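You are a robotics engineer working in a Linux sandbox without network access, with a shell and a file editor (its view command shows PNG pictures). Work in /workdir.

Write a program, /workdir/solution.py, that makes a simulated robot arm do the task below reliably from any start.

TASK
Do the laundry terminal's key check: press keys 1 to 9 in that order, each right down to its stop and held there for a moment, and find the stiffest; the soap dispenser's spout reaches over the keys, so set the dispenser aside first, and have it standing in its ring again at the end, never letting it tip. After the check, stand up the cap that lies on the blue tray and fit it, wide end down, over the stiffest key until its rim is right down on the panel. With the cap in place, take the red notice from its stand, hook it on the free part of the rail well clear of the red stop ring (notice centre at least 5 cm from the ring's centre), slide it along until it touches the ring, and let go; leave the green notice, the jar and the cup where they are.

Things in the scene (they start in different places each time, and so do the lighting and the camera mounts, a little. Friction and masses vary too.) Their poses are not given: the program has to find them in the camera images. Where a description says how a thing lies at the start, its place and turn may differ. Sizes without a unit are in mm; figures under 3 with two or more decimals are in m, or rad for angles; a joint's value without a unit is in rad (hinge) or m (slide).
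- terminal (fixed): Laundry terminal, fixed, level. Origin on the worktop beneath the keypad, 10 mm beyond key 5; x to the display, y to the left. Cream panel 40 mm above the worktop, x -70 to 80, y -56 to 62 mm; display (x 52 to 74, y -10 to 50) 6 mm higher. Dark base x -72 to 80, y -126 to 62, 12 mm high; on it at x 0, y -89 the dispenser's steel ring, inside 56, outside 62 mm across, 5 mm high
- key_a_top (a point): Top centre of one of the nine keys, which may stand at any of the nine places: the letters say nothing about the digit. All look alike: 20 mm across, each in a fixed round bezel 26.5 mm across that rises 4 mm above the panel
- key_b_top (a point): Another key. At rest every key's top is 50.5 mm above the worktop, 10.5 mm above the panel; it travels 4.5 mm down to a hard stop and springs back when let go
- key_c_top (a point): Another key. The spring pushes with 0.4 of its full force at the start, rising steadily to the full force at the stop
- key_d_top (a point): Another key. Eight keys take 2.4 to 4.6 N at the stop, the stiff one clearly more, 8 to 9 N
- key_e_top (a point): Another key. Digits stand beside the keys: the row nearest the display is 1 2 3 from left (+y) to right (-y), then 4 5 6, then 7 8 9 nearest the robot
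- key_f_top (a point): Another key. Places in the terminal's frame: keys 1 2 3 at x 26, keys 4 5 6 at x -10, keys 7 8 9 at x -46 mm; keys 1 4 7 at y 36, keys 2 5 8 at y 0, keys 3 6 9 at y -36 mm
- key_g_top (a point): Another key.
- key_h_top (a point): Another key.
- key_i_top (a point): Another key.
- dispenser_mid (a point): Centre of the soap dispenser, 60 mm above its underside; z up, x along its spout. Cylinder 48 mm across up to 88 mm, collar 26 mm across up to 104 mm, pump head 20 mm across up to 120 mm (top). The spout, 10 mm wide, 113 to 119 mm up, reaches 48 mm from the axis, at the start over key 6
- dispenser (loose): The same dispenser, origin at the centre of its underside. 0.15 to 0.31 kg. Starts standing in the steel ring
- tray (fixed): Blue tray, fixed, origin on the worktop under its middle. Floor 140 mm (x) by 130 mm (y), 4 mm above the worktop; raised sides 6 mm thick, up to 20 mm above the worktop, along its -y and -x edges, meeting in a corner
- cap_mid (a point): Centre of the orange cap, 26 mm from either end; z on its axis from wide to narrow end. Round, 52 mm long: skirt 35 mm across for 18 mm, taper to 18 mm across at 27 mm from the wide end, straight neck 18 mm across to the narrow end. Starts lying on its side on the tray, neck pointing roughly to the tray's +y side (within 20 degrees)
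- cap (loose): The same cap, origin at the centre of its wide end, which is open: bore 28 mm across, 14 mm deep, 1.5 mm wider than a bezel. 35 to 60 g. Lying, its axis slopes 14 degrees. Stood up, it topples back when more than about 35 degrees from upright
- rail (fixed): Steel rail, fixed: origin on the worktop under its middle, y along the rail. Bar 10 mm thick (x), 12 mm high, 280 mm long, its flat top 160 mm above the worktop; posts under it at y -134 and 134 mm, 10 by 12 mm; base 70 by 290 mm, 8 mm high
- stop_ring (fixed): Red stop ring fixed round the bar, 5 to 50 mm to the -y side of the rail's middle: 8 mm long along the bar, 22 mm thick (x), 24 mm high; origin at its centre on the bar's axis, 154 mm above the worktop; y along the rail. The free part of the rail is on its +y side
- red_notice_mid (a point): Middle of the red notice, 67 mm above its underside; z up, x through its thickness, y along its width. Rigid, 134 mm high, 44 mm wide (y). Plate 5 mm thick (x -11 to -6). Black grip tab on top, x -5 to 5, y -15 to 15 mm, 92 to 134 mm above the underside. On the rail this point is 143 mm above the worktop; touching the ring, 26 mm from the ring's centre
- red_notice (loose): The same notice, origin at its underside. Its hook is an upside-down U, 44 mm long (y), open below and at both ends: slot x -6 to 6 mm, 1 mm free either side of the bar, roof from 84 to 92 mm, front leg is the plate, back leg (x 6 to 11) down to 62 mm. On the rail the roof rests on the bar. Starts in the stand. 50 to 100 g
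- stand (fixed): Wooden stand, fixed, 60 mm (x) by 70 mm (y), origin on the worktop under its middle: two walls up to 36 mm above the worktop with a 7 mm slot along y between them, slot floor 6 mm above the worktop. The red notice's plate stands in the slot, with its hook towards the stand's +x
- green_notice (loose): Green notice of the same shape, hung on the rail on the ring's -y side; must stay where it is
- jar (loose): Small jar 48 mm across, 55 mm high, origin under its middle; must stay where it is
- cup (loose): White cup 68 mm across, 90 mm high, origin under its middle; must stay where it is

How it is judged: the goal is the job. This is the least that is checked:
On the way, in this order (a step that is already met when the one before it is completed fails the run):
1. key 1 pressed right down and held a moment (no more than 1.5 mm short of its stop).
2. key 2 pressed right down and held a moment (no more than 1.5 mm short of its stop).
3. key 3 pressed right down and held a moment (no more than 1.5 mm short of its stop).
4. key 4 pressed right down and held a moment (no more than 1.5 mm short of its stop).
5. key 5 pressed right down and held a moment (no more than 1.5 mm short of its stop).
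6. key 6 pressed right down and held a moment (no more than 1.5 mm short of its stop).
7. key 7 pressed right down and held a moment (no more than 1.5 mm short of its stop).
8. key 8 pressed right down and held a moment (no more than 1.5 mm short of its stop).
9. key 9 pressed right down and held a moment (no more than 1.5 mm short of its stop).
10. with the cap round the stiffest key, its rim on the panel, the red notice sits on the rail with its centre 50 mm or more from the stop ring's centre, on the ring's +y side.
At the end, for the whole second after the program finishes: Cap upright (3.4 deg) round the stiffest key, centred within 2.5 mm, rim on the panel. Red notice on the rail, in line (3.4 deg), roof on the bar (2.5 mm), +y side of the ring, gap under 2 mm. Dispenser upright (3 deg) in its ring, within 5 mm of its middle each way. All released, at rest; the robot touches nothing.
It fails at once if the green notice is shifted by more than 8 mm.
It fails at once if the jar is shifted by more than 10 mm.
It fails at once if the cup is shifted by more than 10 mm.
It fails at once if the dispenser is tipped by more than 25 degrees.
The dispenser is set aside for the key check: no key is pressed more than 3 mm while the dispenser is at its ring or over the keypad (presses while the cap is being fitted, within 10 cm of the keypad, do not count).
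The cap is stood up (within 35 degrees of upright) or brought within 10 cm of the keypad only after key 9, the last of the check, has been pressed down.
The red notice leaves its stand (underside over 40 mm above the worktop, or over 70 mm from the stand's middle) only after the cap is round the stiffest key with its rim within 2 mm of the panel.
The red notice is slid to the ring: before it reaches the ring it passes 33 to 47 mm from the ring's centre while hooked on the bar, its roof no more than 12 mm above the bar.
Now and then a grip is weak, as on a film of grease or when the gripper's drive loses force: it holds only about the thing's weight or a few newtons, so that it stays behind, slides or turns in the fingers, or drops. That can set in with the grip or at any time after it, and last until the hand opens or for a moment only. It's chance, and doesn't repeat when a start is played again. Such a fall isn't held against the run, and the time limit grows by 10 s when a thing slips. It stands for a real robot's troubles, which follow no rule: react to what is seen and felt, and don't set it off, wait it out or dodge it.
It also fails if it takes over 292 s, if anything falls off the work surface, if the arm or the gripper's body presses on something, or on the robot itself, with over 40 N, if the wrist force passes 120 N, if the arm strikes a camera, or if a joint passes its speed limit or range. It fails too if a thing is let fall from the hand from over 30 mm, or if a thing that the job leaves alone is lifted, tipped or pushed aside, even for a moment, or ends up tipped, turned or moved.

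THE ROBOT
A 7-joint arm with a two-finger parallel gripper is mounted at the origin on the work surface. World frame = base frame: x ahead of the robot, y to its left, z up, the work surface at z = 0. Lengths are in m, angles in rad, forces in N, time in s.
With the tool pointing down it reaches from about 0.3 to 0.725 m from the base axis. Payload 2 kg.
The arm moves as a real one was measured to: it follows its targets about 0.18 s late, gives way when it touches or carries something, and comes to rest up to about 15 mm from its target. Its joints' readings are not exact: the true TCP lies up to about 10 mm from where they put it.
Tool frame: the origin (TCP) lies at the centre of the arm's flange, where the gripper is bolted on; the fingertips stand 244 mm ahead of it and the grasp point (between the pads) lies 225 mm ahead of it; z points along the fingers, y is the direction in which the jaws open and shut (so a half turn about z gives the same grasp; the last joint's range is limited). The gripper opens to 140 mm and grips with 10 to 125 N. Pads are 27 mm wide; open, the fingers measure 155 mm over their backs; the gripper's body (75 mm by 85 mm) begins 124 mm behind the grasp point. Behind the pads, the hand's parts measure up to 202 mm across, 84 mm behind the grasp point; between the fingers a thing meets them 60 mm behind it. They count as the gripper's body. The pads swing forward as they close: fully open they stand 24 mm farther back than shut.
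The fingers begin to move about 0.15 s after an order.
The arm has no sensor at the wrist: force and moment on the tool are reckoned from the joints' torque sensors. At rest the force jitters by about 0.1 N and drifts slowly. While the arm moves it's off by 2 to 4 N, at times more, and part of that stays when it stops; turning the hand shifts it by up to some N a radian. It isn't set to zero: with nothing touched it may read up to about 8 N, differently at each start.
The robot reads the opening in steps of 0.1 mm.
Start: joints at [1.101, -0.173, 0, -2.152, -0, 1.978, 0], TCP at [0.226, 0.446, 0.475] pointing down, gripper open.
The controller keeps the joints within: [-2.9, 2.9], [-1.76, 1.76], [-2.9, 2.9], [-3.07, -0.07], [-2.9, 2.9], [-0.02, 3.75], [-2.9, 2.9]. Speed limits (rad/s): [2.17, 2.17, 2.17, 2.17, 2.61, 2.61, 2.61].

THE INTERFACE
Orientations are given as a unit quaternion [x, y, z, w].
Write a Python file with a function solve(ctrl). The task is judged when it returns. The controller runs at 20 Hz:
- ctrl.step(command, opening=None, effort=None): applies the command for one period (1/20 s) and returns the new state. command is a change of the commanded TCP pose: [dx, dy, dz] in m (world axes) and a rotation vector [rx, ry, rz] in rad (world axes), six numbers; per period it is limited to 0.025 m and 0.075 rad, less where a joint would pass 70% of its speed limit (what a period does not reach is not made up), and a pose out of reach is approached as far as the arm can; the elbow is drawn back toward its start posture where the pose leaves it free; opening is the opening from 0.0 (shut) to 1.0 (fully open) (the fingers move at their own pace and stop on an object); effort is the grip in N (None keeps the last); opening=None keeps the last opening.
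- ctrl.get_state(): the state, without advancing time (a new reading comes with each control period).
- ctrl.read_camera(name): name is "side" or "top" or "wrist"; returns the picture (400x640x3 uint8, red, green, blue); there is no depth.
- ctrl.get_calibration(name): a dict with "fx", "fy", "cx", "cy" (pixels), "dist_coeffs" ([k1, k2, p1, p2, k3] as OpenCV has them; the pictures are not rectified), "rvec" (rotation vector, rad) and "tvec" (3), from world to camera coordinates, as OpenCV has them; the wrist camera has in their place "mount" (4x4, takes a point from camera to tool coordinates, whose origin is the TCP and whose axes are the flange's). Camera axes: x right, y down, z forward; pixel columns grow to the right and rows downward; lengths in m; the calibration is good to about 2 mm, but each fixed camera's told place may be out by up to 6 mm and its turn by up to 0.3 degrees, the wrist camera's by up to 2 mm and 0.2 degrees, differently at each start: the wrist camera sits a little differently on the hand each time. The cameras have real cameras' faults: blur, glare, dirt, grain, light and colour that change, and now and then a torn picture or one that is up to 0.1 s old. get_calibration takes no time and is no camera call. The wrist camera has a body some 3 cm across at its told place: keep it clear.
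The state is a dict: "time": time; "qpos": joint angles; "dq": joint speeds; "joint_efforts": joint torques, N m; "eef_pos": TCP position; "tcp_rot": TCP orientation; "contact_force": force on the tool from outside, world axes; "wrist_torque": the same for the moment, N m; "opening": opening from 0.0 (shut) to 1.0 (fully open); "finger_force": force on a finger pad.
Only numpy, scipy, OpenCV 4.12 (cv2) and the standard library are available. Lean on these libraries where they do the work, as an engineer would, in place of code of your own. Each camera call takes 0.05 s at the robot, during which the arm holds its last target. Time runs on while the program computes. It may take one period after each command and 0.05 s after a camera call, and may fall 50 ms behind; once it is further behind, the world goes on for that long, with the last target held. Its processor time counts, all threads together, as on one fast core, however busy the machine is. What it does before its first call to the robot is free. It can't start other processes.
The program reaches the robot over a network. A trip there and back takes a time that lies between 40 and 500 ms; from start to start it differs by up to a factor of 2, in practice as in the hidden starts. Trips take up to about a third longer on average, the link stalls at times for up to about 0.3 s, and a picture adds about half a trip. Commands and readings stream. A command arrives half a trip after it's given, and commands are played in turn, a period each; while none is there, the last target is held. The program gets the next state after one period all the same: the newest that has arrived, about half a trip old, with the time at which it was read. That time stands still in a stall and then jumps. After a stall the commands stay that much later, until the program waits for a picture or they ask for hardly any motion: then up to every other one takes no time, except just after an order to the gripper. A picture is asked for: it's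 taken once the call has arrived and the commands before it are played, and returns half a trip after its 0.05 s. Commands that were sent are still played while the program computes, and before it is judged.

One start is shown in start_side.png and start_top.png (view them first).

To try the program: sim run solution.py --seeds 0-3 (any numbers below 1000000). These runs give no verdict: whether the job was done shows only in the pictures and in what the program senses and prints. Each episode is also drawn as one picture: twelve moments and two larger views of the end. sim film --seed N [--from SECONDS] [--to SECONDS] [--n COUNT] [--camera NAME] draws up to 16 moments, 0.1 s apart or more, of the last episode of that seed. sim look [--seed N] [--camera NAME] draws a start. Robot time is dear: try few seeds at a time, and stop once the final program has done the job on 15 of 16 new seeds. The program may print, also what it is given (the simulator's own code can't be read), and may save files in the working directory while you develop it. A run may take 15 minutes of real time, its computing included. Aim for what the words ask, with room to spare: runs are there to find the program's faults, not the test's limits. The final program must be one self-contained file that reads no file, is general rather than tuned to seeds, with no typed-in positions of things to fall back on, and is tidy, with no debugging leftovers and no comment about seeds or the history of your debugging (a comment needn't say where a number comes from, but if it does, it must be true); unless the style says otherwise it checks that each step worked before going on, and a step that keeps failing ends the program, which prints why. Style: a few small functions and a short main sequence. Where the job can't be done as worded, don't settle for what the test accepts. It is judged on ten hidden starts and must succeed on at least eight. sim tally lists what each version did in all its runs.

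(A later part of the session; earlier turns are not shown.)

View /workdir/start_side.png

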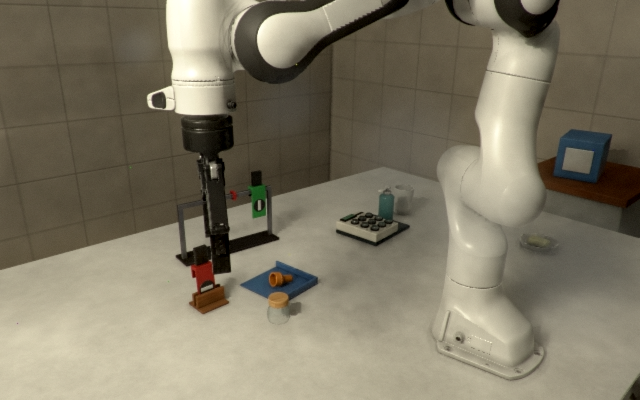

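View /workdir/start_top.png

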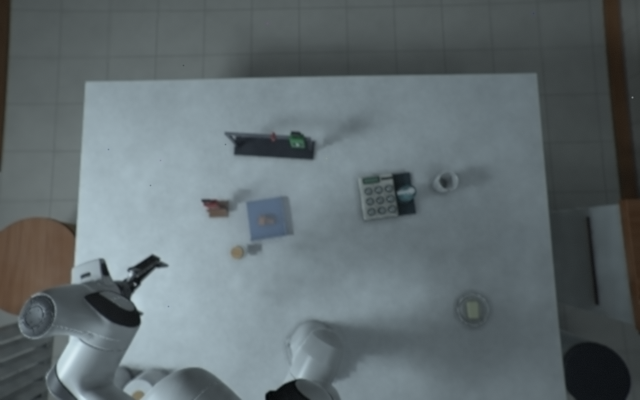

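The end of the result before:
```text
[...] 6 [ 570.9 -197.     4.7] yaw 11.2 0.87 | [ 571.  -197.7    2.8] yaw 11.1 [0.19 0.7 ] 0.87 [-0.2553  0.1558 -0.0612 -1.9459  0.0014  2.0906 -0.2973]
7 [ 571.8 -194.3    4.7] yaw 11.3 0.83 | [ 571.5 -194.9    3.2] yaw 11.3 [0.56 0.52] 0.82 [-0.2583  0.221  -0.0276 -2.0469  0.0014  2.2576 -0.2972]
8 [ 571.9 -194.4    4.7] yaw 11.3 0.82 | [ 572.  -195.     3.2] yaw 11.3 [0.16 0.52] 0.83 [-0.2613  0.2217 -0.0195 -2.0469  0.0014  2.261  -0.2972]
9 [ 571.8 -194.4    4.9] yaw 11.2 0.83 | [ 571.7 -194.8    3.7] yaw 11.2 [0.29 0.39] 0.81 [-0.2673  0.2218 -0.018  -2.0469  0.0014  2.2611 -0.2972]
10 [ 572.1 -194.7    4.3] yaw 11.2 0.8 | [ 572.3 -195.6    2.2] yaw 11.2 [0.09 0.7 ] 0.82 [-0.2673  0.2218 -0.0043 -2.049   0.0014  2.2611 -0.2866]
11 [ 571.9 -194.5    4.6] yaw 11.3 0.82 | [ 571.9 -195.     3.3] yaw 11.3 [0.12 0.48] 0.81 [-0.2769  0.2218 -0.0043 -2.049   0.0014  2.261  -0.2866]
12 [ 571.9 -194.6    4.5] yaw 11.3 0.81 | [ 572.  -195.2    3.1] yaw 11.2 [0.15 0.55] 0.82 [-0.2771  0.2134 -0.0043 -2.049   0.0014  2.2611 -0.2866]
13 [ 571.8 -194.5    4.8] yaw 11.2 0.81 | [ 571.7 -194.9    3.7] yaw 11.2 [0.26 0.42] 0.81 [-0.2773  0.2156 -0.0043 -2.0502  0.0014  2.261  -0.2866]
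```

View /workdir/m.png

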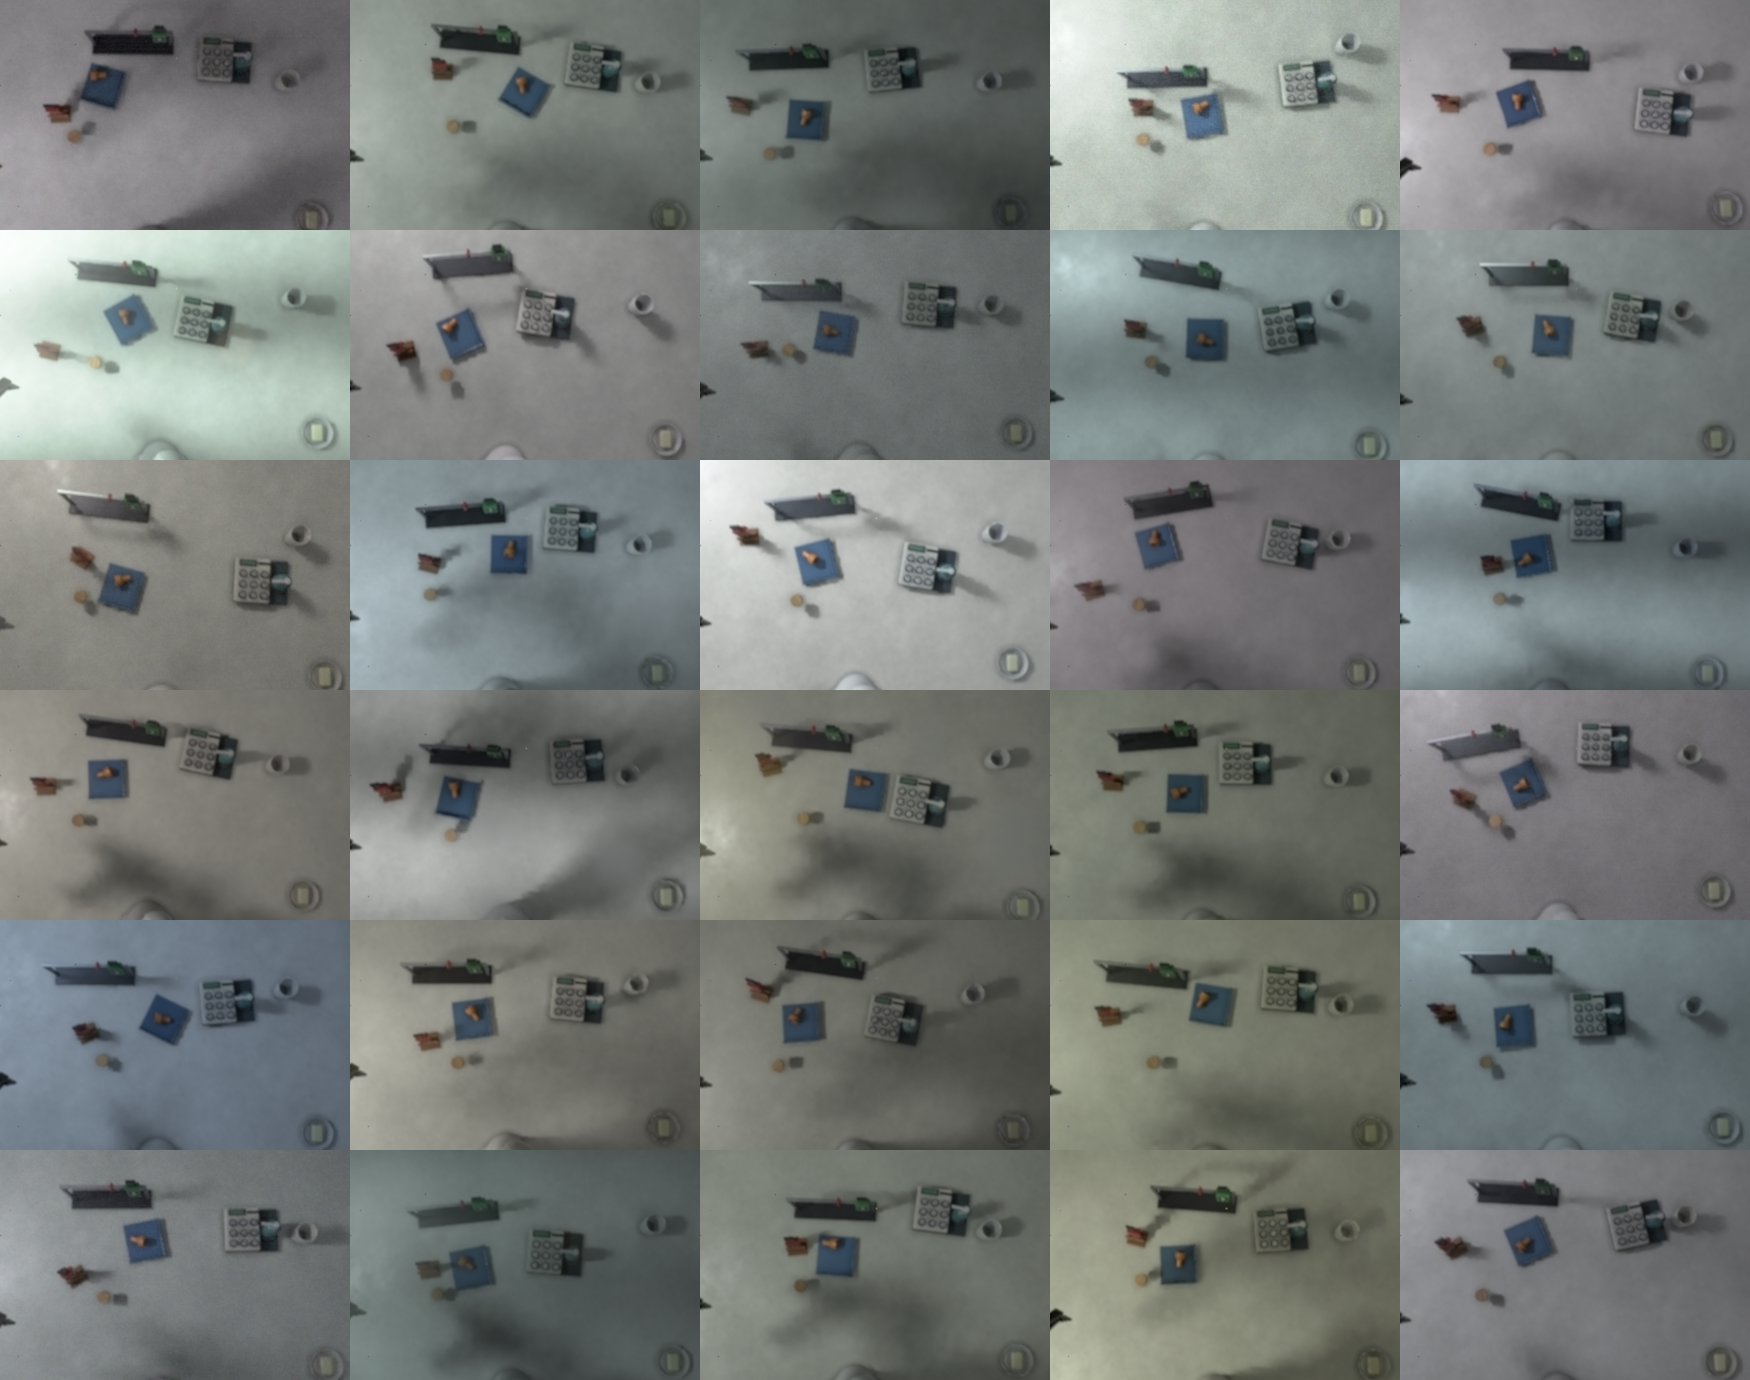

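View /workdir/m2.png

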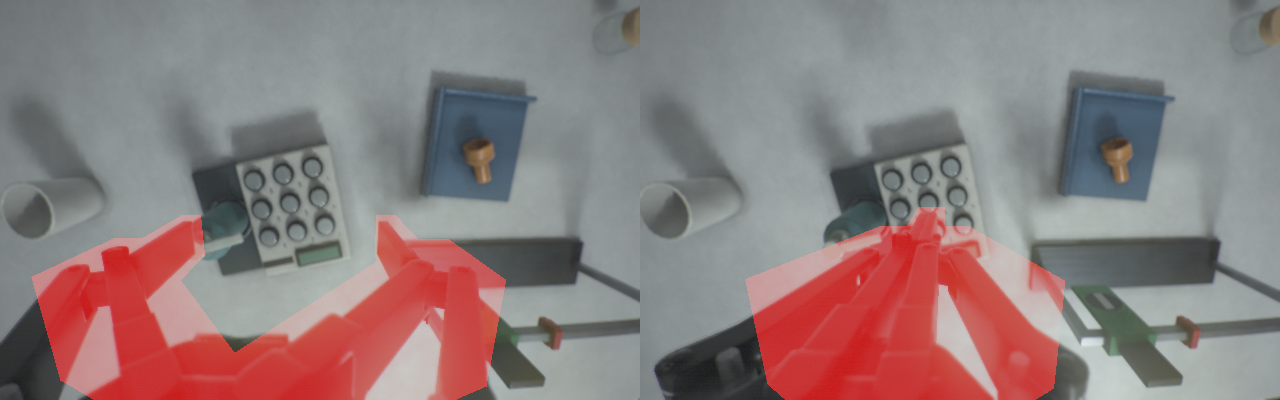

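```bash
cd /workdir; cat > dev/ik.py <<'E'
from lib import *
def follow(q,a,b,n=30):
    tw=twist(a,b);ms=9;sp=0
    for u in np.r_[np.linspace(0,1,n),np.ones(25)]:
        g=nudged(a,tw*u)@FLANGE;q0=q
        for it in range(2):
            T,J=fk(q);Ji=np.linalg.pinv(J);q=q+Ji@twist(T,g)-(it==0)*.1*(np.eye(7)-Ji@J)[:,2]*q[2]
        ms=min(ms,np.linalg.svd(J)[1][-1])
    return q,ms
q0=np.array([0,-0.173,0,-2.152,0,1.978,0])
for r in (.3,.34,.38,.45):
  for h in (50,70,90,105,120):
    a=pointing_down([r,0,.02],np.radians(h));q,_=follow(q0,fk(q0)[0]@GRASP_POINT,a);b=a@turn(-np.radians(52)*Y);q2,ms=follow(q,a,b);F=joint_frames(q2)
    print(r,h,'vert q4 %.2f q6 %.2f'%(q[3],q[5]),q2.round(2),'%.2f'%ms,'wrist',F[4,:3,3].round(2),F[6,:3,3].round(2))
E
python3 dev/ik.py
cat > src/e_site.py <<'E'
# ---------------------------------------------------------------- the work site

CAP_SLOPE = np.radians(14)
# Balls that enclose the hand, its camera and the wrist: centre in the hand's frame, radius.
HAND_BALLS = np.array([(0, 0, -25, 45), (0, 45, -45, 28), (0, -45, -45, 28), (0, 55, -95, 30), (0, -55, -95, 30),
                       (0, 0, -160, 55), (-73, -24, -205, 25), (0, 0, -260, 75), (0, 0, -350, 110)]) * MM


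def angles(first, last, step):
    return np.radians(np.arange(first, last + 1, step))


def lying_cap(ground, heading):
    return level(ground + 15 * MM * Z, heading) @ turn((np.pi / 2 + CAP_SLOPE) * Y)


def standing_cap(ground):
    return shift(ground + 26 * MM * Z)


def resting_caps(ground):
    return [standing_cap(ground)] + [lying_cap(ground, heading) for heading in angles(0, 340, 20)]


def block(pose, x, y, z):
    """Points filling a box; sizes in mm."""
    axes = [np.linspace(low, high, (high - low) // 12 + 2) * MM for low, high in (x, y, z)]
    return apply(pose, np.stack(np.meshgrid(*axes), -1).reshape(-1, 3))


def find_clutter(view):
    """Places on the worktop where the picture shows the edge of something."""
    ground = np.stack(np.meshgrid(np.arange(-.1, .85, .008), np.arange(-.7, .7, .008), 0), -1)[:, :, 0]
    colours = all_colours(np.log(view.picture + 10))
    contrast = np.linalg.norm(cv2.GaussianBlur(colours, (0, 0), 1.5) - cv2.GaussianBlur(colours, (0, 0), 4), axis=2)
    return ground[cv2.remap(contrast, np.float32(view.pixels(ground)), None, cv2.INTER_LINEAR) > .065]


class Site:
    """Where things are: first from the top camera, later bettered with the wrist camera."""

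    def __init__(self, top):
        middle = top.on_plane(top.lens[:2, 2], 0)[0]

        def candidates(outline, model, yaws):
            spots = top.search(outline, [level(middle, yaw) for yaw in yaws[1::3]], np.array([.6, .28]), count=3)
            distinct = []
            for _, pose in spots:
                if all(np.linalg.norm(place(pose) - other) > .04 for other in distinct):
                    distinct.append(place(pose))
            matches = [top.search(model, [level(spot, yaw) for yaw in yaws], .03)[0] for spot in distinct[:4]]
            return [pose for _, pose in sorted(matches, key=lambda match: -match[0])]

        yaws = angles(-42, 42, 6)
        self.terminal = candidates(TERMINAL, TERMINAL + posed(DISPENSER, level(SOAP_RING, np.pi / 2)), yaws)[0]
        self.tray = candidates(TRAY, TRAY, yaws)[0]
        self.rail = candidates(RAIL[:2], RAIL, yaws)[0]
        self.stands = [pose for pose in candidates(STAND, STAND + posed(NOTICE, NOTICE_IN_STAND), yaws)
                       if np.linalg.norm(place(pose) - place(self.tray)) > .08]
        low = np.vstack([block(self.tray, (-76, 70), (-71, 65), (0, 0)),
                         block(self.terminal, (-72, 80), (-126, 62), (0, 50)),
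                         block(self.rail, (-35, 35), (-145, 145), (0, 8))])
        clutter = find_clutter(top)
        others = clutter[cKDTree(low).query(clutter)[0] > .03]
        self.obstacles = np.vstack([low, block(self.rail, (-11, 11), (-140, 140), (0, 210))]
                                   + [others + height * Z for height in (0, .03, .06, .09)]
                                   + [block(pose, (-3, 20), (-22, 22), (0, 140)) for pose in self.stands[:1]])

    def ground(self, point):
        """The worktop beneath a point, at the height the arm's own readings give it."""
        return np.r_[point[:2], self.terminal[2, 3]]

    def clearances(self, hand_poses):
        centres = [apply(pose, HAND_BALLS[:, :3]) for pose in hand_poses]
        return cKDTree(self.obstacles).query(centres)[0] - HAND_BALLS[:, 3]


E
cat > dev/v3.py <<'E'
from lib import *
cal,log,ims=pickle.load(open('data/p1.pkl','rb'))
def one(i):
    im=cv2.imread('tops/%d.png'%i);t=time.process_time();v=View(im[...,::-1],cal['top']);s=Site(v);t=time.process_time()-t
    for p in v.pixels(s.obstacles[s.obstacles[:,2]==.09]*[1,1,0]): cv2.circle(im,tuple(map(int,p)),0,(255,0,255))
    for m,p,c in ((TERMINAL,s.terminal,(0,255,255)),(TRAY,s.tray,(255,255,0)),(RAIL,s.rail,(0,255,0)),(STAND,s.stands[0],(0,0,255))):
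        cv2.polylines(im,[cv2.convexHull(np.int32(v.pixels(apply(p,m[0][0]))+.5))],True,c)
    return im[100:330,170:480],t
from multiprocessing import Pool
cv2.setNumThreads(1)
with Pool(4) as P: r=P.map(one,range(36))
grid([x[0] for x in r],6);print(r[0][1])
E
OMP_NUM_THREADS=1 python3 dev/v3.py
```

View /workdir/m.png

```text
0.3 50 vert q4 -3.04 q6 2.67 [ 0.36  0.4   0.03 -2.25 -0.39  1.78 -0.22] 0.14 wrist [0.42 0.17 0.29] [0.41 0.14 0.16]
0.3 70 vert q4 -3.04 q6 2.67 [ 0.47  0.31  0.06 -2.42 -0.57  1.89 -0.26] 0.14 wrist [0.35 0.2  0.29] [0.36 0.17 0.16]
0.3 90 vert q4 -3.04 q6 2.67 [ 0.56  0.2   0.09 -2.61 -0.78  2.   -0.28] 0.11 wrist [0.28 0.21 0.29] [0.3  0.18 0.16]
0.3 105 vert q4 -3.04 q6 2.67 [ 0.6   0.1   0.12 -2.77 -0.96  2.08 -0.27] 0.08 wrist [0.22 0.2  0.29] [0.25 0.17 0.16]
0.3 120 vert q4 -3.04 q6 2.67 [ 0.56 -0.    0.21 -2.93 -1.18  2.17 -0.25] 0.05 wrist [0.18 0.17 0.29] [0.21 0.15 0.16]
0.34 50 vert q4 -2.91 q6 2.68 [ 0.34  0.48  0.02 -2.11 -0.41  1.73 -0.25] 0.17 wrist [0.46 0.17 0.29] [0.45 0.14 0.16]
0.34 70 vert q4 -2.91 q6 2.68 [ 0.45  0.38  0.04 -2.3  -0.59  1.86 -0.31] 0.16 wrist [0.39 0.21 0.29] [0.4  0.17 0.16]
0.34 90 vert q4 -2.91 q6 2.68 [ 0.53  0.26  0.06 -2.51 -0.81  1.99 -0.33] 0.13 wrist [0.31 0.21 0.29] [0.34 0.18 0.16]
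0.34 105 vert q4 -2.91 q6 2.68 [ 0.56  0.16  0.09 -2.68 -1.01  2.08 -0.32] 0.10 wrist [0.26 0.2  0.29] [0.29 0.17 0.16]
0.34 120 vert q4 -2.91 q6 2.68 [ 0.54  0.06  0.13 -2.84 -1.25  2.17 -0.29] 0.07 wrist [0.21 0.17 0.29] [0.25 0.15 0.16]
0.38 50 vert q4 -2.79 q6 2.67 [ 0.33  0.56  0.01 -1.97 -0.42  1.68 -0.29] 0.19 wrist [0.5  0.18 0.29] [0.49 0.14 0.16]
0.38 70 vert q4 -2.79 q6 2.67 [ 0.43  0.45  0.02 -2.18 -0.61  1.82 -0.35] 0.19 wrist [0.42 0.21 0.29] [0.44 0.17 0.16]
0.38 90 vert q4 -2.79 q6 2.67 [ 0.5   0.32  0.04 -2.41 -0.84  1.97 -0.38] 0.16 wrist [0.35 0.21 0.29] [0.38 0.18 0.16]
0.38 105 vert q4 -2.79 q6 2.67 [ 0.53  0.22  0.06 -2.59 -1.05  2.08 -0.37] 0.13 wrist [0.3  0.2  0.29] [0.33 0.17 0.16]
0.38 120 vert q4 -2.79 q6 2.67 [ 0.51  0.11  0.08 -2.75 -1.31  2.18 -0.33] 0.09 wrist [0.25 0.17 0.29] [0.29 0.15 0.16]
0.45 50 vert q4 -2.57 q6 2.62 [ 0.32  0.72 -0.   -1.68 -0.43  1.57 -0.37] 0.17 wrist [0.56 0.18 0.29] [0.56 0.14 0.16]
0.45 70 vert q4 -2.57 q6 2.62 [ 0.41  0.58  0.   -1.94 -0.62  1.76 -0.44] 0.20 wrist [0.49 0.21 0.29] [0.51 0.17 0.16]
0.45 90 vert q4 -2.57 q6 2.62 [ 0.47  0.43  0.01 -2.21 -0.85  1.95 -0.47] 0.22 wrist [0.41 0.21 0.29] [0.45 0.18 0.16]
0.45 105 vert q4 -2.57 q6 2.62 [ 0.48  0.32  0.02 -2.41 -1.08  2.08 -0.46] 0.18 wrist [0.36 0.2  0.29] [0.4  0.17 0.16]
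0.45 120 vert q4 -2.57 q6 2.62 [ 0.46  0.22  0.03 -2.58 -1.36  2.2  -0.42] 0.14 wrist [0.31 0.17 0.29] [0.36 0.15 0.16]
3.060695095
```

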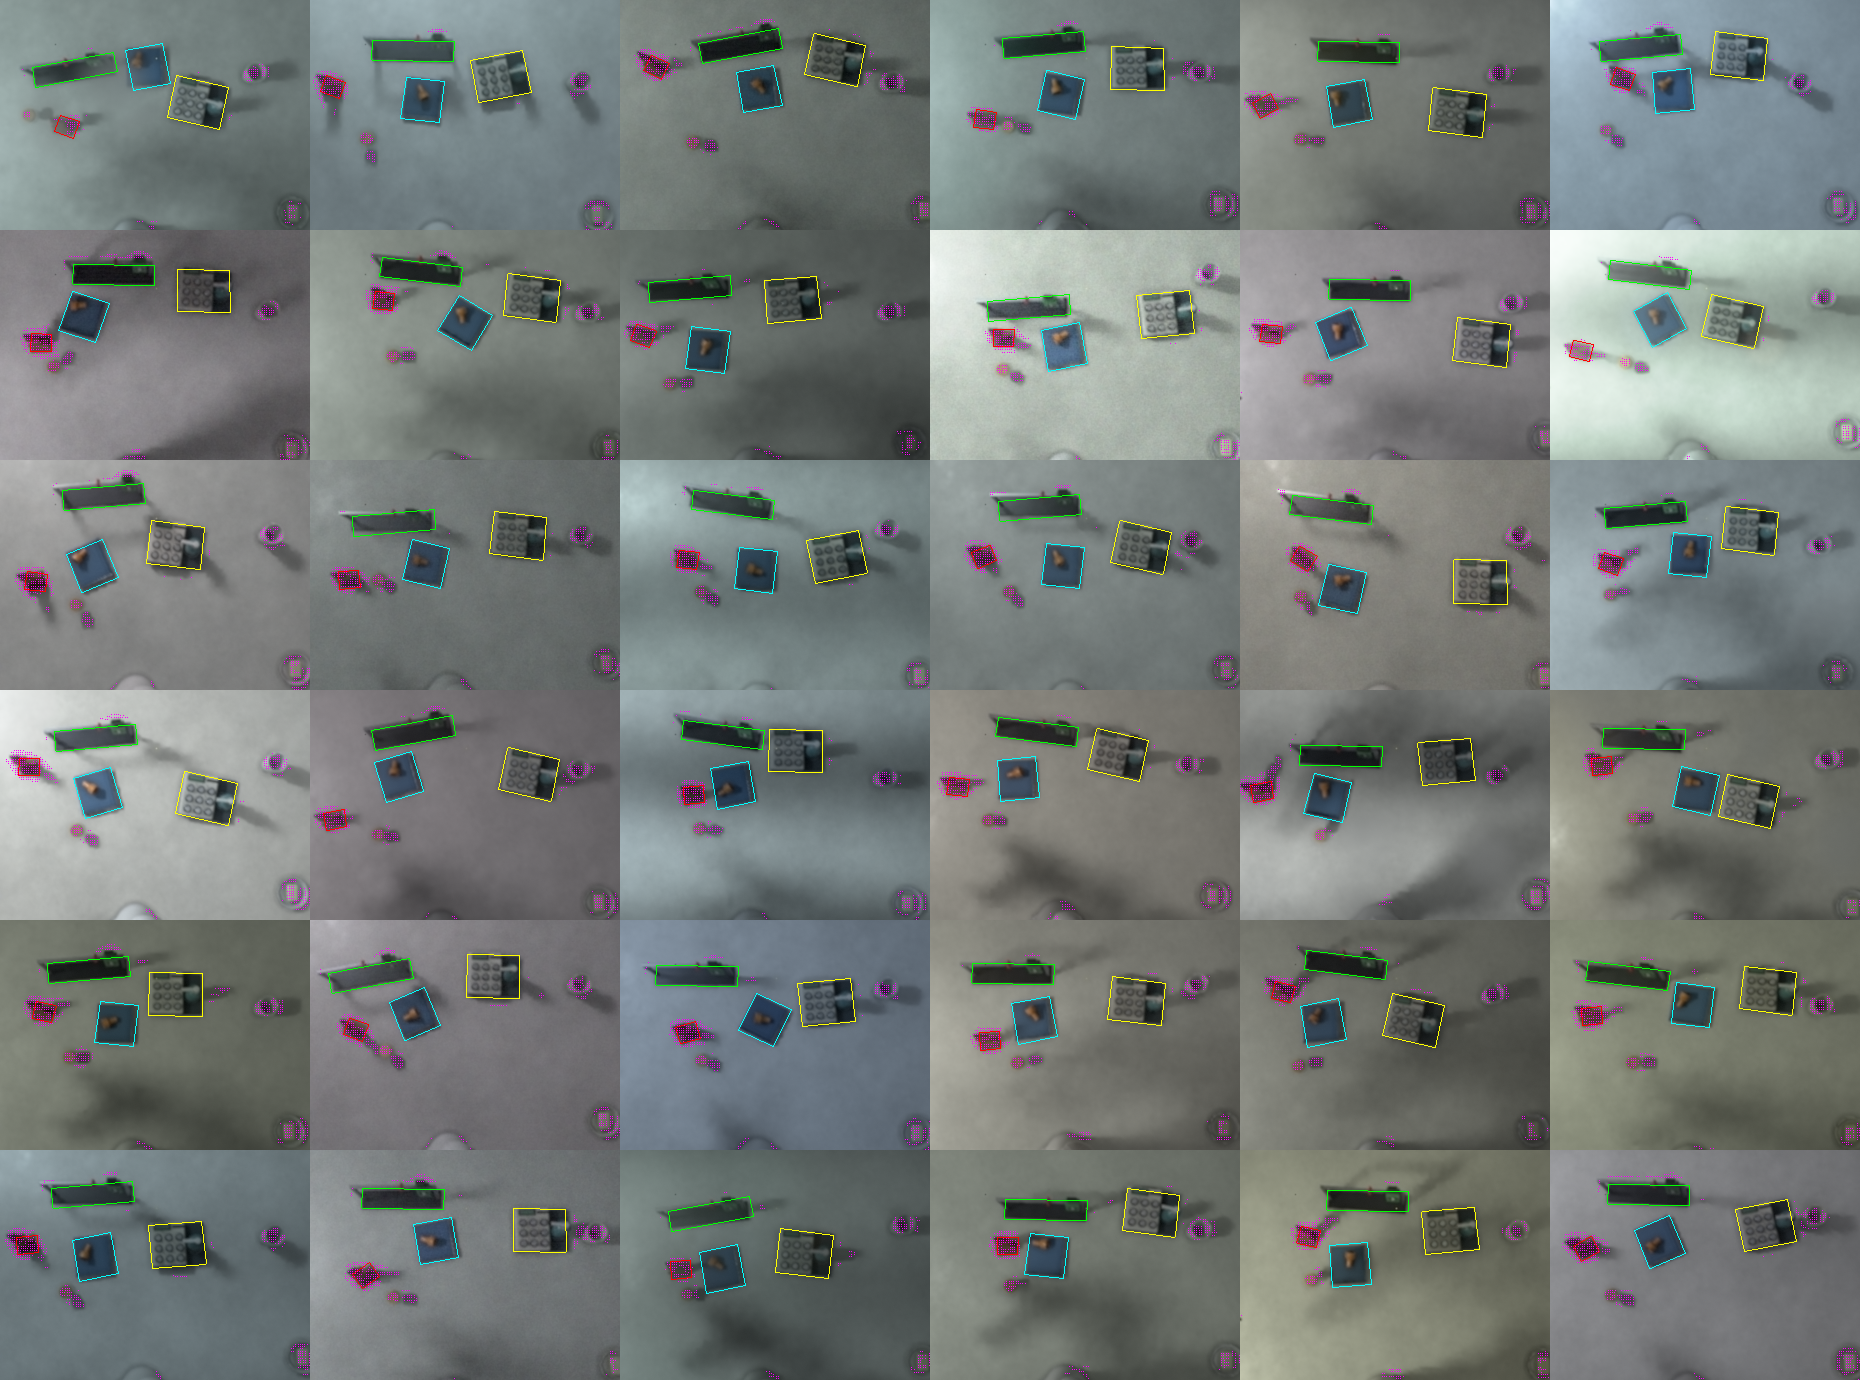

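```bash
cd /workdir; sed -i 's/> .065\]/> .05]/' src/e_site.py
cat >> src/b_arm.py <<'E'

    def give_way(self, directions=(X, Y, Z)):
        """Stop straining: along these directions, take the hand's place for its goal."""
        for direction in directions:
            self.goal = shift(direction * (direction @ (place(self.pose) - place(self.goal)))) @ self.goal
        self.past_goals.extend([self.goal] * self.past_goals.maxlen)

    def touch(self, direction, distance, speed=0.016, soft=(), firmness=2.5):
        """Advance until the hand is held up; False if it meets nothing within the distance."""
        start, free_force = self.goal, self.force
        track = deque([direction @ (place(self.pose) - place(start))], maxlen=6)
        head_start = track[0]
        for gone in np.arange(0, distance + 12 * MM, speed * DT):
            self.tick(shift(gone * direction) @ start, (direction,) + soft)
            track.append(direction @ (place(self.pose) - place(start)))
            lag = direction @ (place(self.past_goals[0]) - place(start)) + head_start - track[-1]
            resistance = direction @ (free_force - self.force)
            stalled = track[-1] - track[0] < speed * 2 * DT
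            if resistance > 9 or (stalled and lag > 4 * MM and (resistance > firmness or lag > 11 * MM)):
                self.give_way([direction])
                return True
        self.wait(.4, soft)
        return False

    def fingers(self, width, effort=40):
        """Open or close the fingers and wait until they stop."""
        self.holding = None
        self.tick(soft=(X, Y, Z), opening=width / FULL_OPENING, effort=effort)
        widths = deque(maxlen=4)
        for count in range(70):
            self.tick(soft=(X, Y, Z))
            widths.append((self.state["time"], self.width))
            elapsed, moved = np.ptp(widths, axis=0)
            if abs(self.width - width) < 2 * MM or (count > 12 and elapsed > 2 * DT and moved < .25 * MM):
                return

    def grasp(self, what, width, effort):
        """Close on a thing. From here on, losing it raises StepFailed."""
        self.fingers(0, effort)
        self.give_way()
        if abs(self.width - width) > 5 * MM:
            raise StepFailed(f"the fingers closed to {self.width / MM:.0f} mm on the {what}")
        self.holding = what, self.width


E
python3 - <<'E'
s=open('src/b_arm.py').read()
s=s.replace("touches\n\n    def read","touches\n        self.holding = None         # name and width of the thing in the hand\n\n    def read")
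s=s.replace("""**gripper))
""","""**gripper))
        if self.holding and self.width < 0.6 * self.holding[1]:
            what, self.holding = self.holding[0], None
            raise StepFailed(f"the {what} slipped out of the fingers")
""")
open('src/b_arm.py','w').write(s)
s=open('src/e_site.py').read()
s=s.replace("        low = np","""        self.cap = top.search(CAP, resting_caps(place(self.tray))[1:], .06, orangeness)[0][1]
        self.dispenser = self.terminal @ level(SOAP_RING, np.pi / 2)
        low = np""")
a=s.index("    def ground");b=s.index("    def clearances")
s=s[:a]+'''    def ground(self, point):
        """The surface beneath a point, at the height that the arm's own readings give it."""
        surfaces = [(self.tray, (-70, 70), (-65, 65), TRAY_FLOOR), (self.terminal, (-70, 80), (-56, 62), PANEL_TOP),
                    (self.terminal, (-72, 80), (-126, 62), SOAP_RING[2]), (self.rail, (-35, 35), (-145, 145), 8 * MM)]
        heights = [0]
        for pose, (x0, x1), (y0, y1), height in surfaces:
            x, y, _ = apply(np.linalg.inv(pose), point) / MM
            heights.append(height * (x0 < x < x1 and y0 < y < y1))
        return np.r_[point[:2], self.terminal[2, 3] + max(heights)]

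    def clearances(self, hand_poses, with_dispenser=True):
        """For each pose of the hand, its distance from the nearest obstacle."""
        dispenser = [block(self.dispenser, (-24, 48), (-24, 24), (0, 120))] * with_dispenser
        centres = [apply(pose, HAND_BALLS[:, :3]) for pose in hand_poses]
        return np.min(cKDTree(np.vstack([self.obstacles] + dispenser)).query(centres)[0] - HAND_BALLS[:, 3], axis=1)


'''
open('src/e_site.py','w').write(s)
E
cat > src/f_common.py <<'E'
# ---------------------------------------------------------------- shared moves

TRAVEL_HEIGHT = 0.2


def look(arm, camera="wrist"):
    picture = arm.ctrl.read_camera(camera)
    arm.read(arm.ctrl.get_state())
    return View(picture, arm.ctrl.get_calibration(camera), arm.pose, arm.width)


def locate(arm, what, model, guesses, reach, free=(0, 1, 5), tint=all_colours, least=.4):
    """A thing's pose from the wrist camera, within `reach` of one of the guesses."""
    arm.settle(3 * MM)
    for _ in range(3):
        view = look(arm)
        starts = [pose for _, pose in view.search(model, guesses, reach, tint)[:2]] + guesses[:1]
        pose, share = max((view.fit(model, start, free, tint) for start in starts), key=lambda fit: fit[1])
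        if share > least:
            return pose
    raise StepFailed(f"the {what} is not to be seen where expected")


def wrist_turn(pose):
    """The hand's yaw, counted from the direction away from the robot's base."""
    return wrap(yaw_of(pose) - np.arctan2(pose[1, 3], pose[0, 3]))


def travel(arm, goal, height=TRAVEL_HEIGHT):
    """Go up, across and down, turning the hand the way that the last joint allows."""
    start = arm.goal
    step = twist(start, goal)
    if np.linalg.norm(step[:2]) < .03 and np.linalg.norm(step[3:]) < .5:
        return arm.move(goal)
    way = [at_height(pose, max(height, pose[2, 3])) for pose in (start, goal)]
    if abs(wrist_turn(goal) - wrist_turn(start)) > 2:
        x, y, z = (place(way[0]) + place(way[1])) / 2
        way.insert(1, pointing_down([x, y, z], np.arctan2(y, x) + (wrist_turn(start) + wrist_turn(goal)) / 2))
    arm.move(*way, goal)


def rise(arm, distance, speed=0.3):
    arm.move(shift(distance * Z) @ arm.goal, speed=speed)


def set_down(arm, what, distance):
    """Lower the hand until it, or the thing in it, rests on something."""
    arm.settle(1.5 * MM)
    if not arm.touch(-Z, distance):
        raise StepFailed(f"the {what} met nothing on the way down")


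def attempt(step, arm, *arguments):
    """Run a step, afresh if it goes wrong. Every step starts by looking how things are."""
    for _ in range(TRIES):
        try:
            return step(arm, *arguments)
        except StepFailed as trouble:
            print(f"{step.__name__}: {trouble}")
            arm.push = np.zeros(3)
            arm.give_way()
            if arm.holding:
                arm.wait(.4)
                arm.touch(-Z, arm.pose[2, 3], speed=.03)
            arm.fingers(min(arm.width + 30 * MM, FULL_OPENING))
            rise(arm, 70 * MM)
    raise StepFailed(f"{step.__name__} failed {TRIES} times")


E
cat > src/g_disp.py <<'E'
# ---------------------------------------------------------------- terminal and dispenser

def survey_terminal(arm, site):
    yaw = yaw_of(site.terminal)
    travel(arm, pointing_down(apply(site.terminal, [.01, 0, TRAVEL_HEIGHT]), yaw + np.pi / 2))
    guesses = [site.terminal @ turn(angle * Z) for angle in angles(-6, 6, 6)]
    site.terminal = locate(arm, "terminal", TERMINAL, guesses, .04, free=(0, 1, 2, 5), least=.55)
    site.dispenser = site.terminal @ level(SOAP_RING, np.pi / 2)


def parking_place(site):
    """A free place for the dispenser, best along the jaws' axis, about which it cannot swing."""
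    ring, yaw = place(site.dispenser), yaw_of(site.terminal)

    def merit(spot):
        way = [pointing_down(ring + share * (spot - ring) + .07 * Z, yaw + np.pi / 2) for share in (.4, .7, 1)]
        beyond_reach = max(0, abs(np.linalg.norm(spot[:2]) - .52) - .15)
        along_jaws = abs((spot - ring) @ site.terminal[:3, 0])
        return np.minimum(site.clearances(way, False), .03).sum() + .1 * along_jaws - 3 * beyond_reach

    spots = [site.ground(apply(level(ring, yaw - angle), .14 * X)) for angle in angles(0, 180, 15)]
    return max(spots, key=merit)


def find_dispenser(arm, site, reach):
    for _ in range(2):
        guess = level(site.ground(place(site.dispenser)), yaw_of(site.dispenser))
        guesses = [guess @ turn(angle * Z) for angle in np.radians([0, -15, 15])]
        site.dispenser = locate(arm, "dispenser", DISPENSER, guesses, reach, least=.3)
        if np.allclose(site.ground(place(site.dispenser)), place(site.dispenser)):
            break
    return place(site.dispenser)


def move_dispenser(arm, site, target, tolerance):
    """Carry the dispenser low and slowly, so that it stays upright even if it slips."""
    yaw, grip_height, view_height = yaw_of(site.terminal) + np.pi / 2, 70 * MM, 150 * MM
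    arm.tick(opening=80 * MM / FULL_OPENING)
    travel(arm, pointing_down(place(site.dispenser) + view_height * Z, yaw), .18)
    start = find_dispenser(arm, site, .025)
    arm.move(at_height(pointing_down(start, yaw), arm.goal[2, 3]), pointing_down(start + grip_height * Z, yaw), speed=.12)
    arm.settle(1.5 * MM)
    arm.grasp("dispenser", 48 * MM, 60)
    in_hand = np.linalg.inv(arm.pose) @ look(arm).fit(DISPENSER, site.dispenser)[0]

    carry_height = site.terminal[2, 3] + SOAP_RING[2] + 13 * MM + grip_height
    arm.move(at_height(arm.goal, carry_height), speed=.05)
    arm.settle(2 * MM)
    check_held(arm, "dispenser", DISPENSER, in_hand)
    across = (target - place(arm.pose @ in_hand) + place(arm.pose) - place(arm.goal)) * [1, 1, 0]
    try:
        arm.move(shift(across) @ arm.goal, speed=.1, guard=10)
        set_down(arm, "dispenser", 35 * MM)
    finally:
        site.dispenser = arm.pose @ in_hand
    arm.fingers(80 * MM)
    rise(arm, view_height - grip_height, .15)
    miss = np.linalg.norm((find_dispenser(arm, site, .015) - target)[:2])
    if miss > tolerance:
        raise StepFailed(f"the dispenser stands {miss / MM:.0f} mm from where it should")


E
cat > src/h_keys.py <<'E'
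# ---------------------------------------------------------------- key check

def key_top(site, index):
    return apply(site.terminal, np.r_[np.array(KEYS[index]) * MM, KEY_TOP])


def press_key(arm, site, index):
    on_key = pointing_down(key_top(site, index) + FINGERTIP * Z, yaw_of(site.terminal))
    arm.move(shift(8 * MM * Z) @ on_key)
    arm.settle(1.5 * MM)
    record = [(arm.pose[2, 3], arm.force[2], 0)]
    arm.move(shift(-2 * MM * Z) @ on_key, speed=.03, soft=(Z,))
    for force in np.r_[np.linspace(0, 13, 36), np.full(18, 13)]:
        arm.push = -force * Z
        arm.tick(soft=(X, Y, Z))
        record.append((arm.pose[2, 3], arm.state["contact_force"][2], force))
    arm.push = np.zeros(3)
    arm.move(shift(8 * MM * Z) @ on_key, speed=.04, soft=(X, Y, Z))
    return record


def check_keys(arm, site):
    arm.tick(opening=0, effort=40)
    travel(arm, pointing_down(apply(site.terminal, [.05, .02, .1]), yaw_of(site.terminal)), .17)
    site.terminal = locate(arm, "terminal", TERMINAL, [site.terminal], .01, free=(0, 1, 2, 5), least=.55)
    return [press_key(arm, site, index) for index in range(len(KEYS))]


E
python3 - <<'E'
s=open('src/b_arm.py').read()
s=s.replace('''speed=0.3, soft=()):
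        """Pass through the goals in turn, rounding the corners a little."""
''','''speed=0.3, soft=(), guard=25):
        """Pass through the goals in turn, rounding the corners; stop if the force changes by `guard`."""
        free_force = self.force
''').replace("""            self.tick(pose, soft)
""","""            self.tick(pose, soft)
            if np.linalg.norm(self.force - free_force) > guard:
                raise StepFailed("the hand ran into something")
""")
open('src/b_arm.py','w').write(s)
s=open('src/f_common.py').read()
s=s.replace('def attempt(','''def check_held(arm, what, model, in_hand, tint=all_colours):
    """Make sure that a thing still sits in the fingers as it was grasped."""
    view = look(arm)
    expected = arm.pose @ in_hand
    seen, share = view.fit(model, expected, (0, 1), tint)
    if share < .3 or np.linalg.norm(place(seen) - place(expected)) > 2.5 * MM:
        raise StepFailed(f"the {what} has slipped in the fingers")


def attempt(''')
open('src/f_common.py','w').write(s)
E
cat > dev/hook.py <<'E'

# ---- development logging
import pickle as _pk, time as _tm, traceback as _tb, hashlib as _h
_L=dict(ticks=[],views=[],fits=[],marks=[],ret=[]);_A=[]
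def _wrap():
    G=globals();tk=Arm.tick;ft=View.fit;lk=look
    def tick(s,*a,**k):
        if not _A:_A.append(s)
        try: tk(s,*a,**k)
        finally: _L['ticks'].append((s.state,s.goal,s.pose,s.trim,s.push))
    Arm.tick=tick
    vi=View.__init__
    def init(s,pic,cal,hand=None,width=0):
        vi(s,pic,cal,hand,width);s.n=len(_L['views']);_L['views'].append((pic,cal,hand,width))
    View.__init__=init
    def fit(s,model,pose,free=(0,1,5),tint=all_colours,*a,**k):
        r=ft(s,model,pose,free,tint,*a,**k);_L['fits'].append((s.n,_A[0].state['time'] if _A else 0,[n for n,v in G.items() if v is model],model,pose,r,tint.__name__));return r
    View.fit=fit
    def mark(n):
        f=G[n]
        def g(*a,**k):
            t=a[0].state['time'];r=None
            try: r=f(*a,**k);return r
            finally: _L['marks'].append((n,t,a[0].state['time'],r))
        g.__name__=n;G[n]=g
    for n in 'survey_terminal move_dispenser press_key check_keys lay_cap_out stand_cap_up fit_cap seat_cap find_cap survey_rail take_notice hook_notice slide_notice right_notice pick_cap'.split():
        if n in G: mark(n)
_wrap();_solve=solve
def solve(ctrl):
    try:_solve(ctrl)
    except Exception: print(_tb.format_exc())
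    finally:
        n=_h.md5(np.asarray(ctrl.get_calibration('top')['tvec']).tobytes()).hexdigest()[:4]
        print('LOG',n,' '.join('%s %.0f-%.0f'%m[:3] for m in _L['marks'] if m[0]!='press_key'))
        _pk.dump(_L,open('/workdir/data/%s.pkl'%n,'wb'))
E
cat > dev/main1.py <<'E'
def solve(ctrl):
    arm=Arm(ctrl);site=Site(look(arm,'top'))
    attempt(survey_terminal,arm,site)
    attempt(move_dispenser,arm,site,parking_place(site),.03)
    check_keys(arm,site)
E
cat > dev/show.py <<'E'
from lib import *
L=pickle.load(open('/workdir/data/%s.pkl'%sys.argv[1],'rb'));t0,t1=(map(float,sys.argv[2:4]) if len(sys.argv)>2 else (0,999))
best={}
for f in L['fits']:
    k=(f[0],len(f[3]))
    if t0<=f[1]<=t1 and (k not in best or f[5][1]>best[k][5][1]): best[k]=f
o=[]
for n,t,name,model,p0,(p,sh),tint in best.values():
    v=View(*L['views'][n]);h=L['views'][n][2];print(n,'t %.1f'%t,name,ps(p),'%.2f'%sh,'| hand',ps(h),'| rel',(place(np.linalg.inv(h)@p)*1e3).round(1));o.append(overlay(v,model,p,globals()[tint],340,'%d t%.0f %.2f'%(n,t,sh)))
if o: grid(o[:25],5)
K=[k for k in L['ticks'] if t0<=k[0]['time']<=t1];t=np.array([k[0]['time'] for k in K]);G=np.array([k[1][:3,3] for k in K]);P=np.array([k[2][:3,3] for k in K]);F=np.array([k[0]['contact_force'] for k in K])
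E=np.array([twist(K[max(i-7,0)][1],K[i][2]) for i in range(len(K))])
w=1500;grid([plot([(t,np.clip(E[:,j]*1e3,-8,8)) for j in range(3)],'err',w),plot([(t,np.clip(E[:,j]*57,-3,3)) for j in range(3,6)],'rot err',w,160),plot([(t,P[:,2]*1e3),(t,G[:,2]*1e3)],'z',w),plot([(t,F[:,j]) for j in range(3)],'F',w),plot([(t,[k[0]['opening']*140 for k in K]),(t,[k[0]['finger_force'] for k in K])],'grip',w,180)],1,'/workdir/m2.png')
Q=np.array([k[0]['qpos'] for k in K]);print(Q.min(0),Q.max(0))
E
cat src/*.py dev/main1.py dev/hook.py > dev/run.py; sim run dev/run.py --seeds 2 | tee out.txt; python3 dev/show.py $(grep -o 'LOG ....' out.txt | cut -c5-)
```

View /workdir/m.png

View /workdir/m2.png

```text
seed 2: ran (81.73 s, 2.97 s of it while the program computed)
  peaks (forces smoothed over 0.04 s; joint_speed as a share of its limit): {'wrist_N': 12.65, 'joint_speed': 0.5}
  printed:
    LOG 8fc6 survey_terminal 0-9 move_dispenser 9-28 check_keys 28-80
seed 2 drawn, picture: /workdir/pics/film_4_2.png
1 run
1 t 8.9 ['TERMINAL'] [ 619.5 -235.4    4.9] yaw -10.5 0.89 | hand [ 632.3 -223.2  200.3] yaw 78.1 | rel [-15.1  -9.7 195.4]
2 t 11.8 ['DISPENSER'] [ 602.9 -317.9   16.9] yaw 80.6 0.35 | hand [ 604.3 -323.1  167. ] yaw 79.8 | rel [  4.9  -2.3 150.1]
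3 t 15.9 ['DISPENSER'] [ 604.3 -316.1   16.9] yaw 79.2 0.37 | hand [ 602.9 -316.4   87.4] yaw 79.4 | rel [ 0.1  1.2 70.5]
4 t 18.3 ['DISPENSER'] [ 604.2 -316.1   29.7] yaw 79.5 0.36 | hand [ 603.1 -316.   100.2] yaw 79.7 | rel [ 0.3  1.2 70.5]
5 t 27.8 ['DISPENSER'] [ 463.1 -305.1    4.9] yaw 79.9 0.53 | hand [ 463.8 -296.6  153.5] yaw 79.8 | rel [ -8.1   1.1 148.6]
6 t 32.9 ['TERMINAL'] [ 621.4 -233.4    4.4] yaw -10.6 0.93 | hand [ 671.8 -222.7  106.2] yaw -10.3 | rel [-47.5  19.3 101.9]
[-0.5529 -0.3979 -0.5665 -2.3973 -0.1576  1.9373 -1.9589] [ 1.101   0.6063  0.0187 -1.4482  0.1604  2.3851  0.    ]
```

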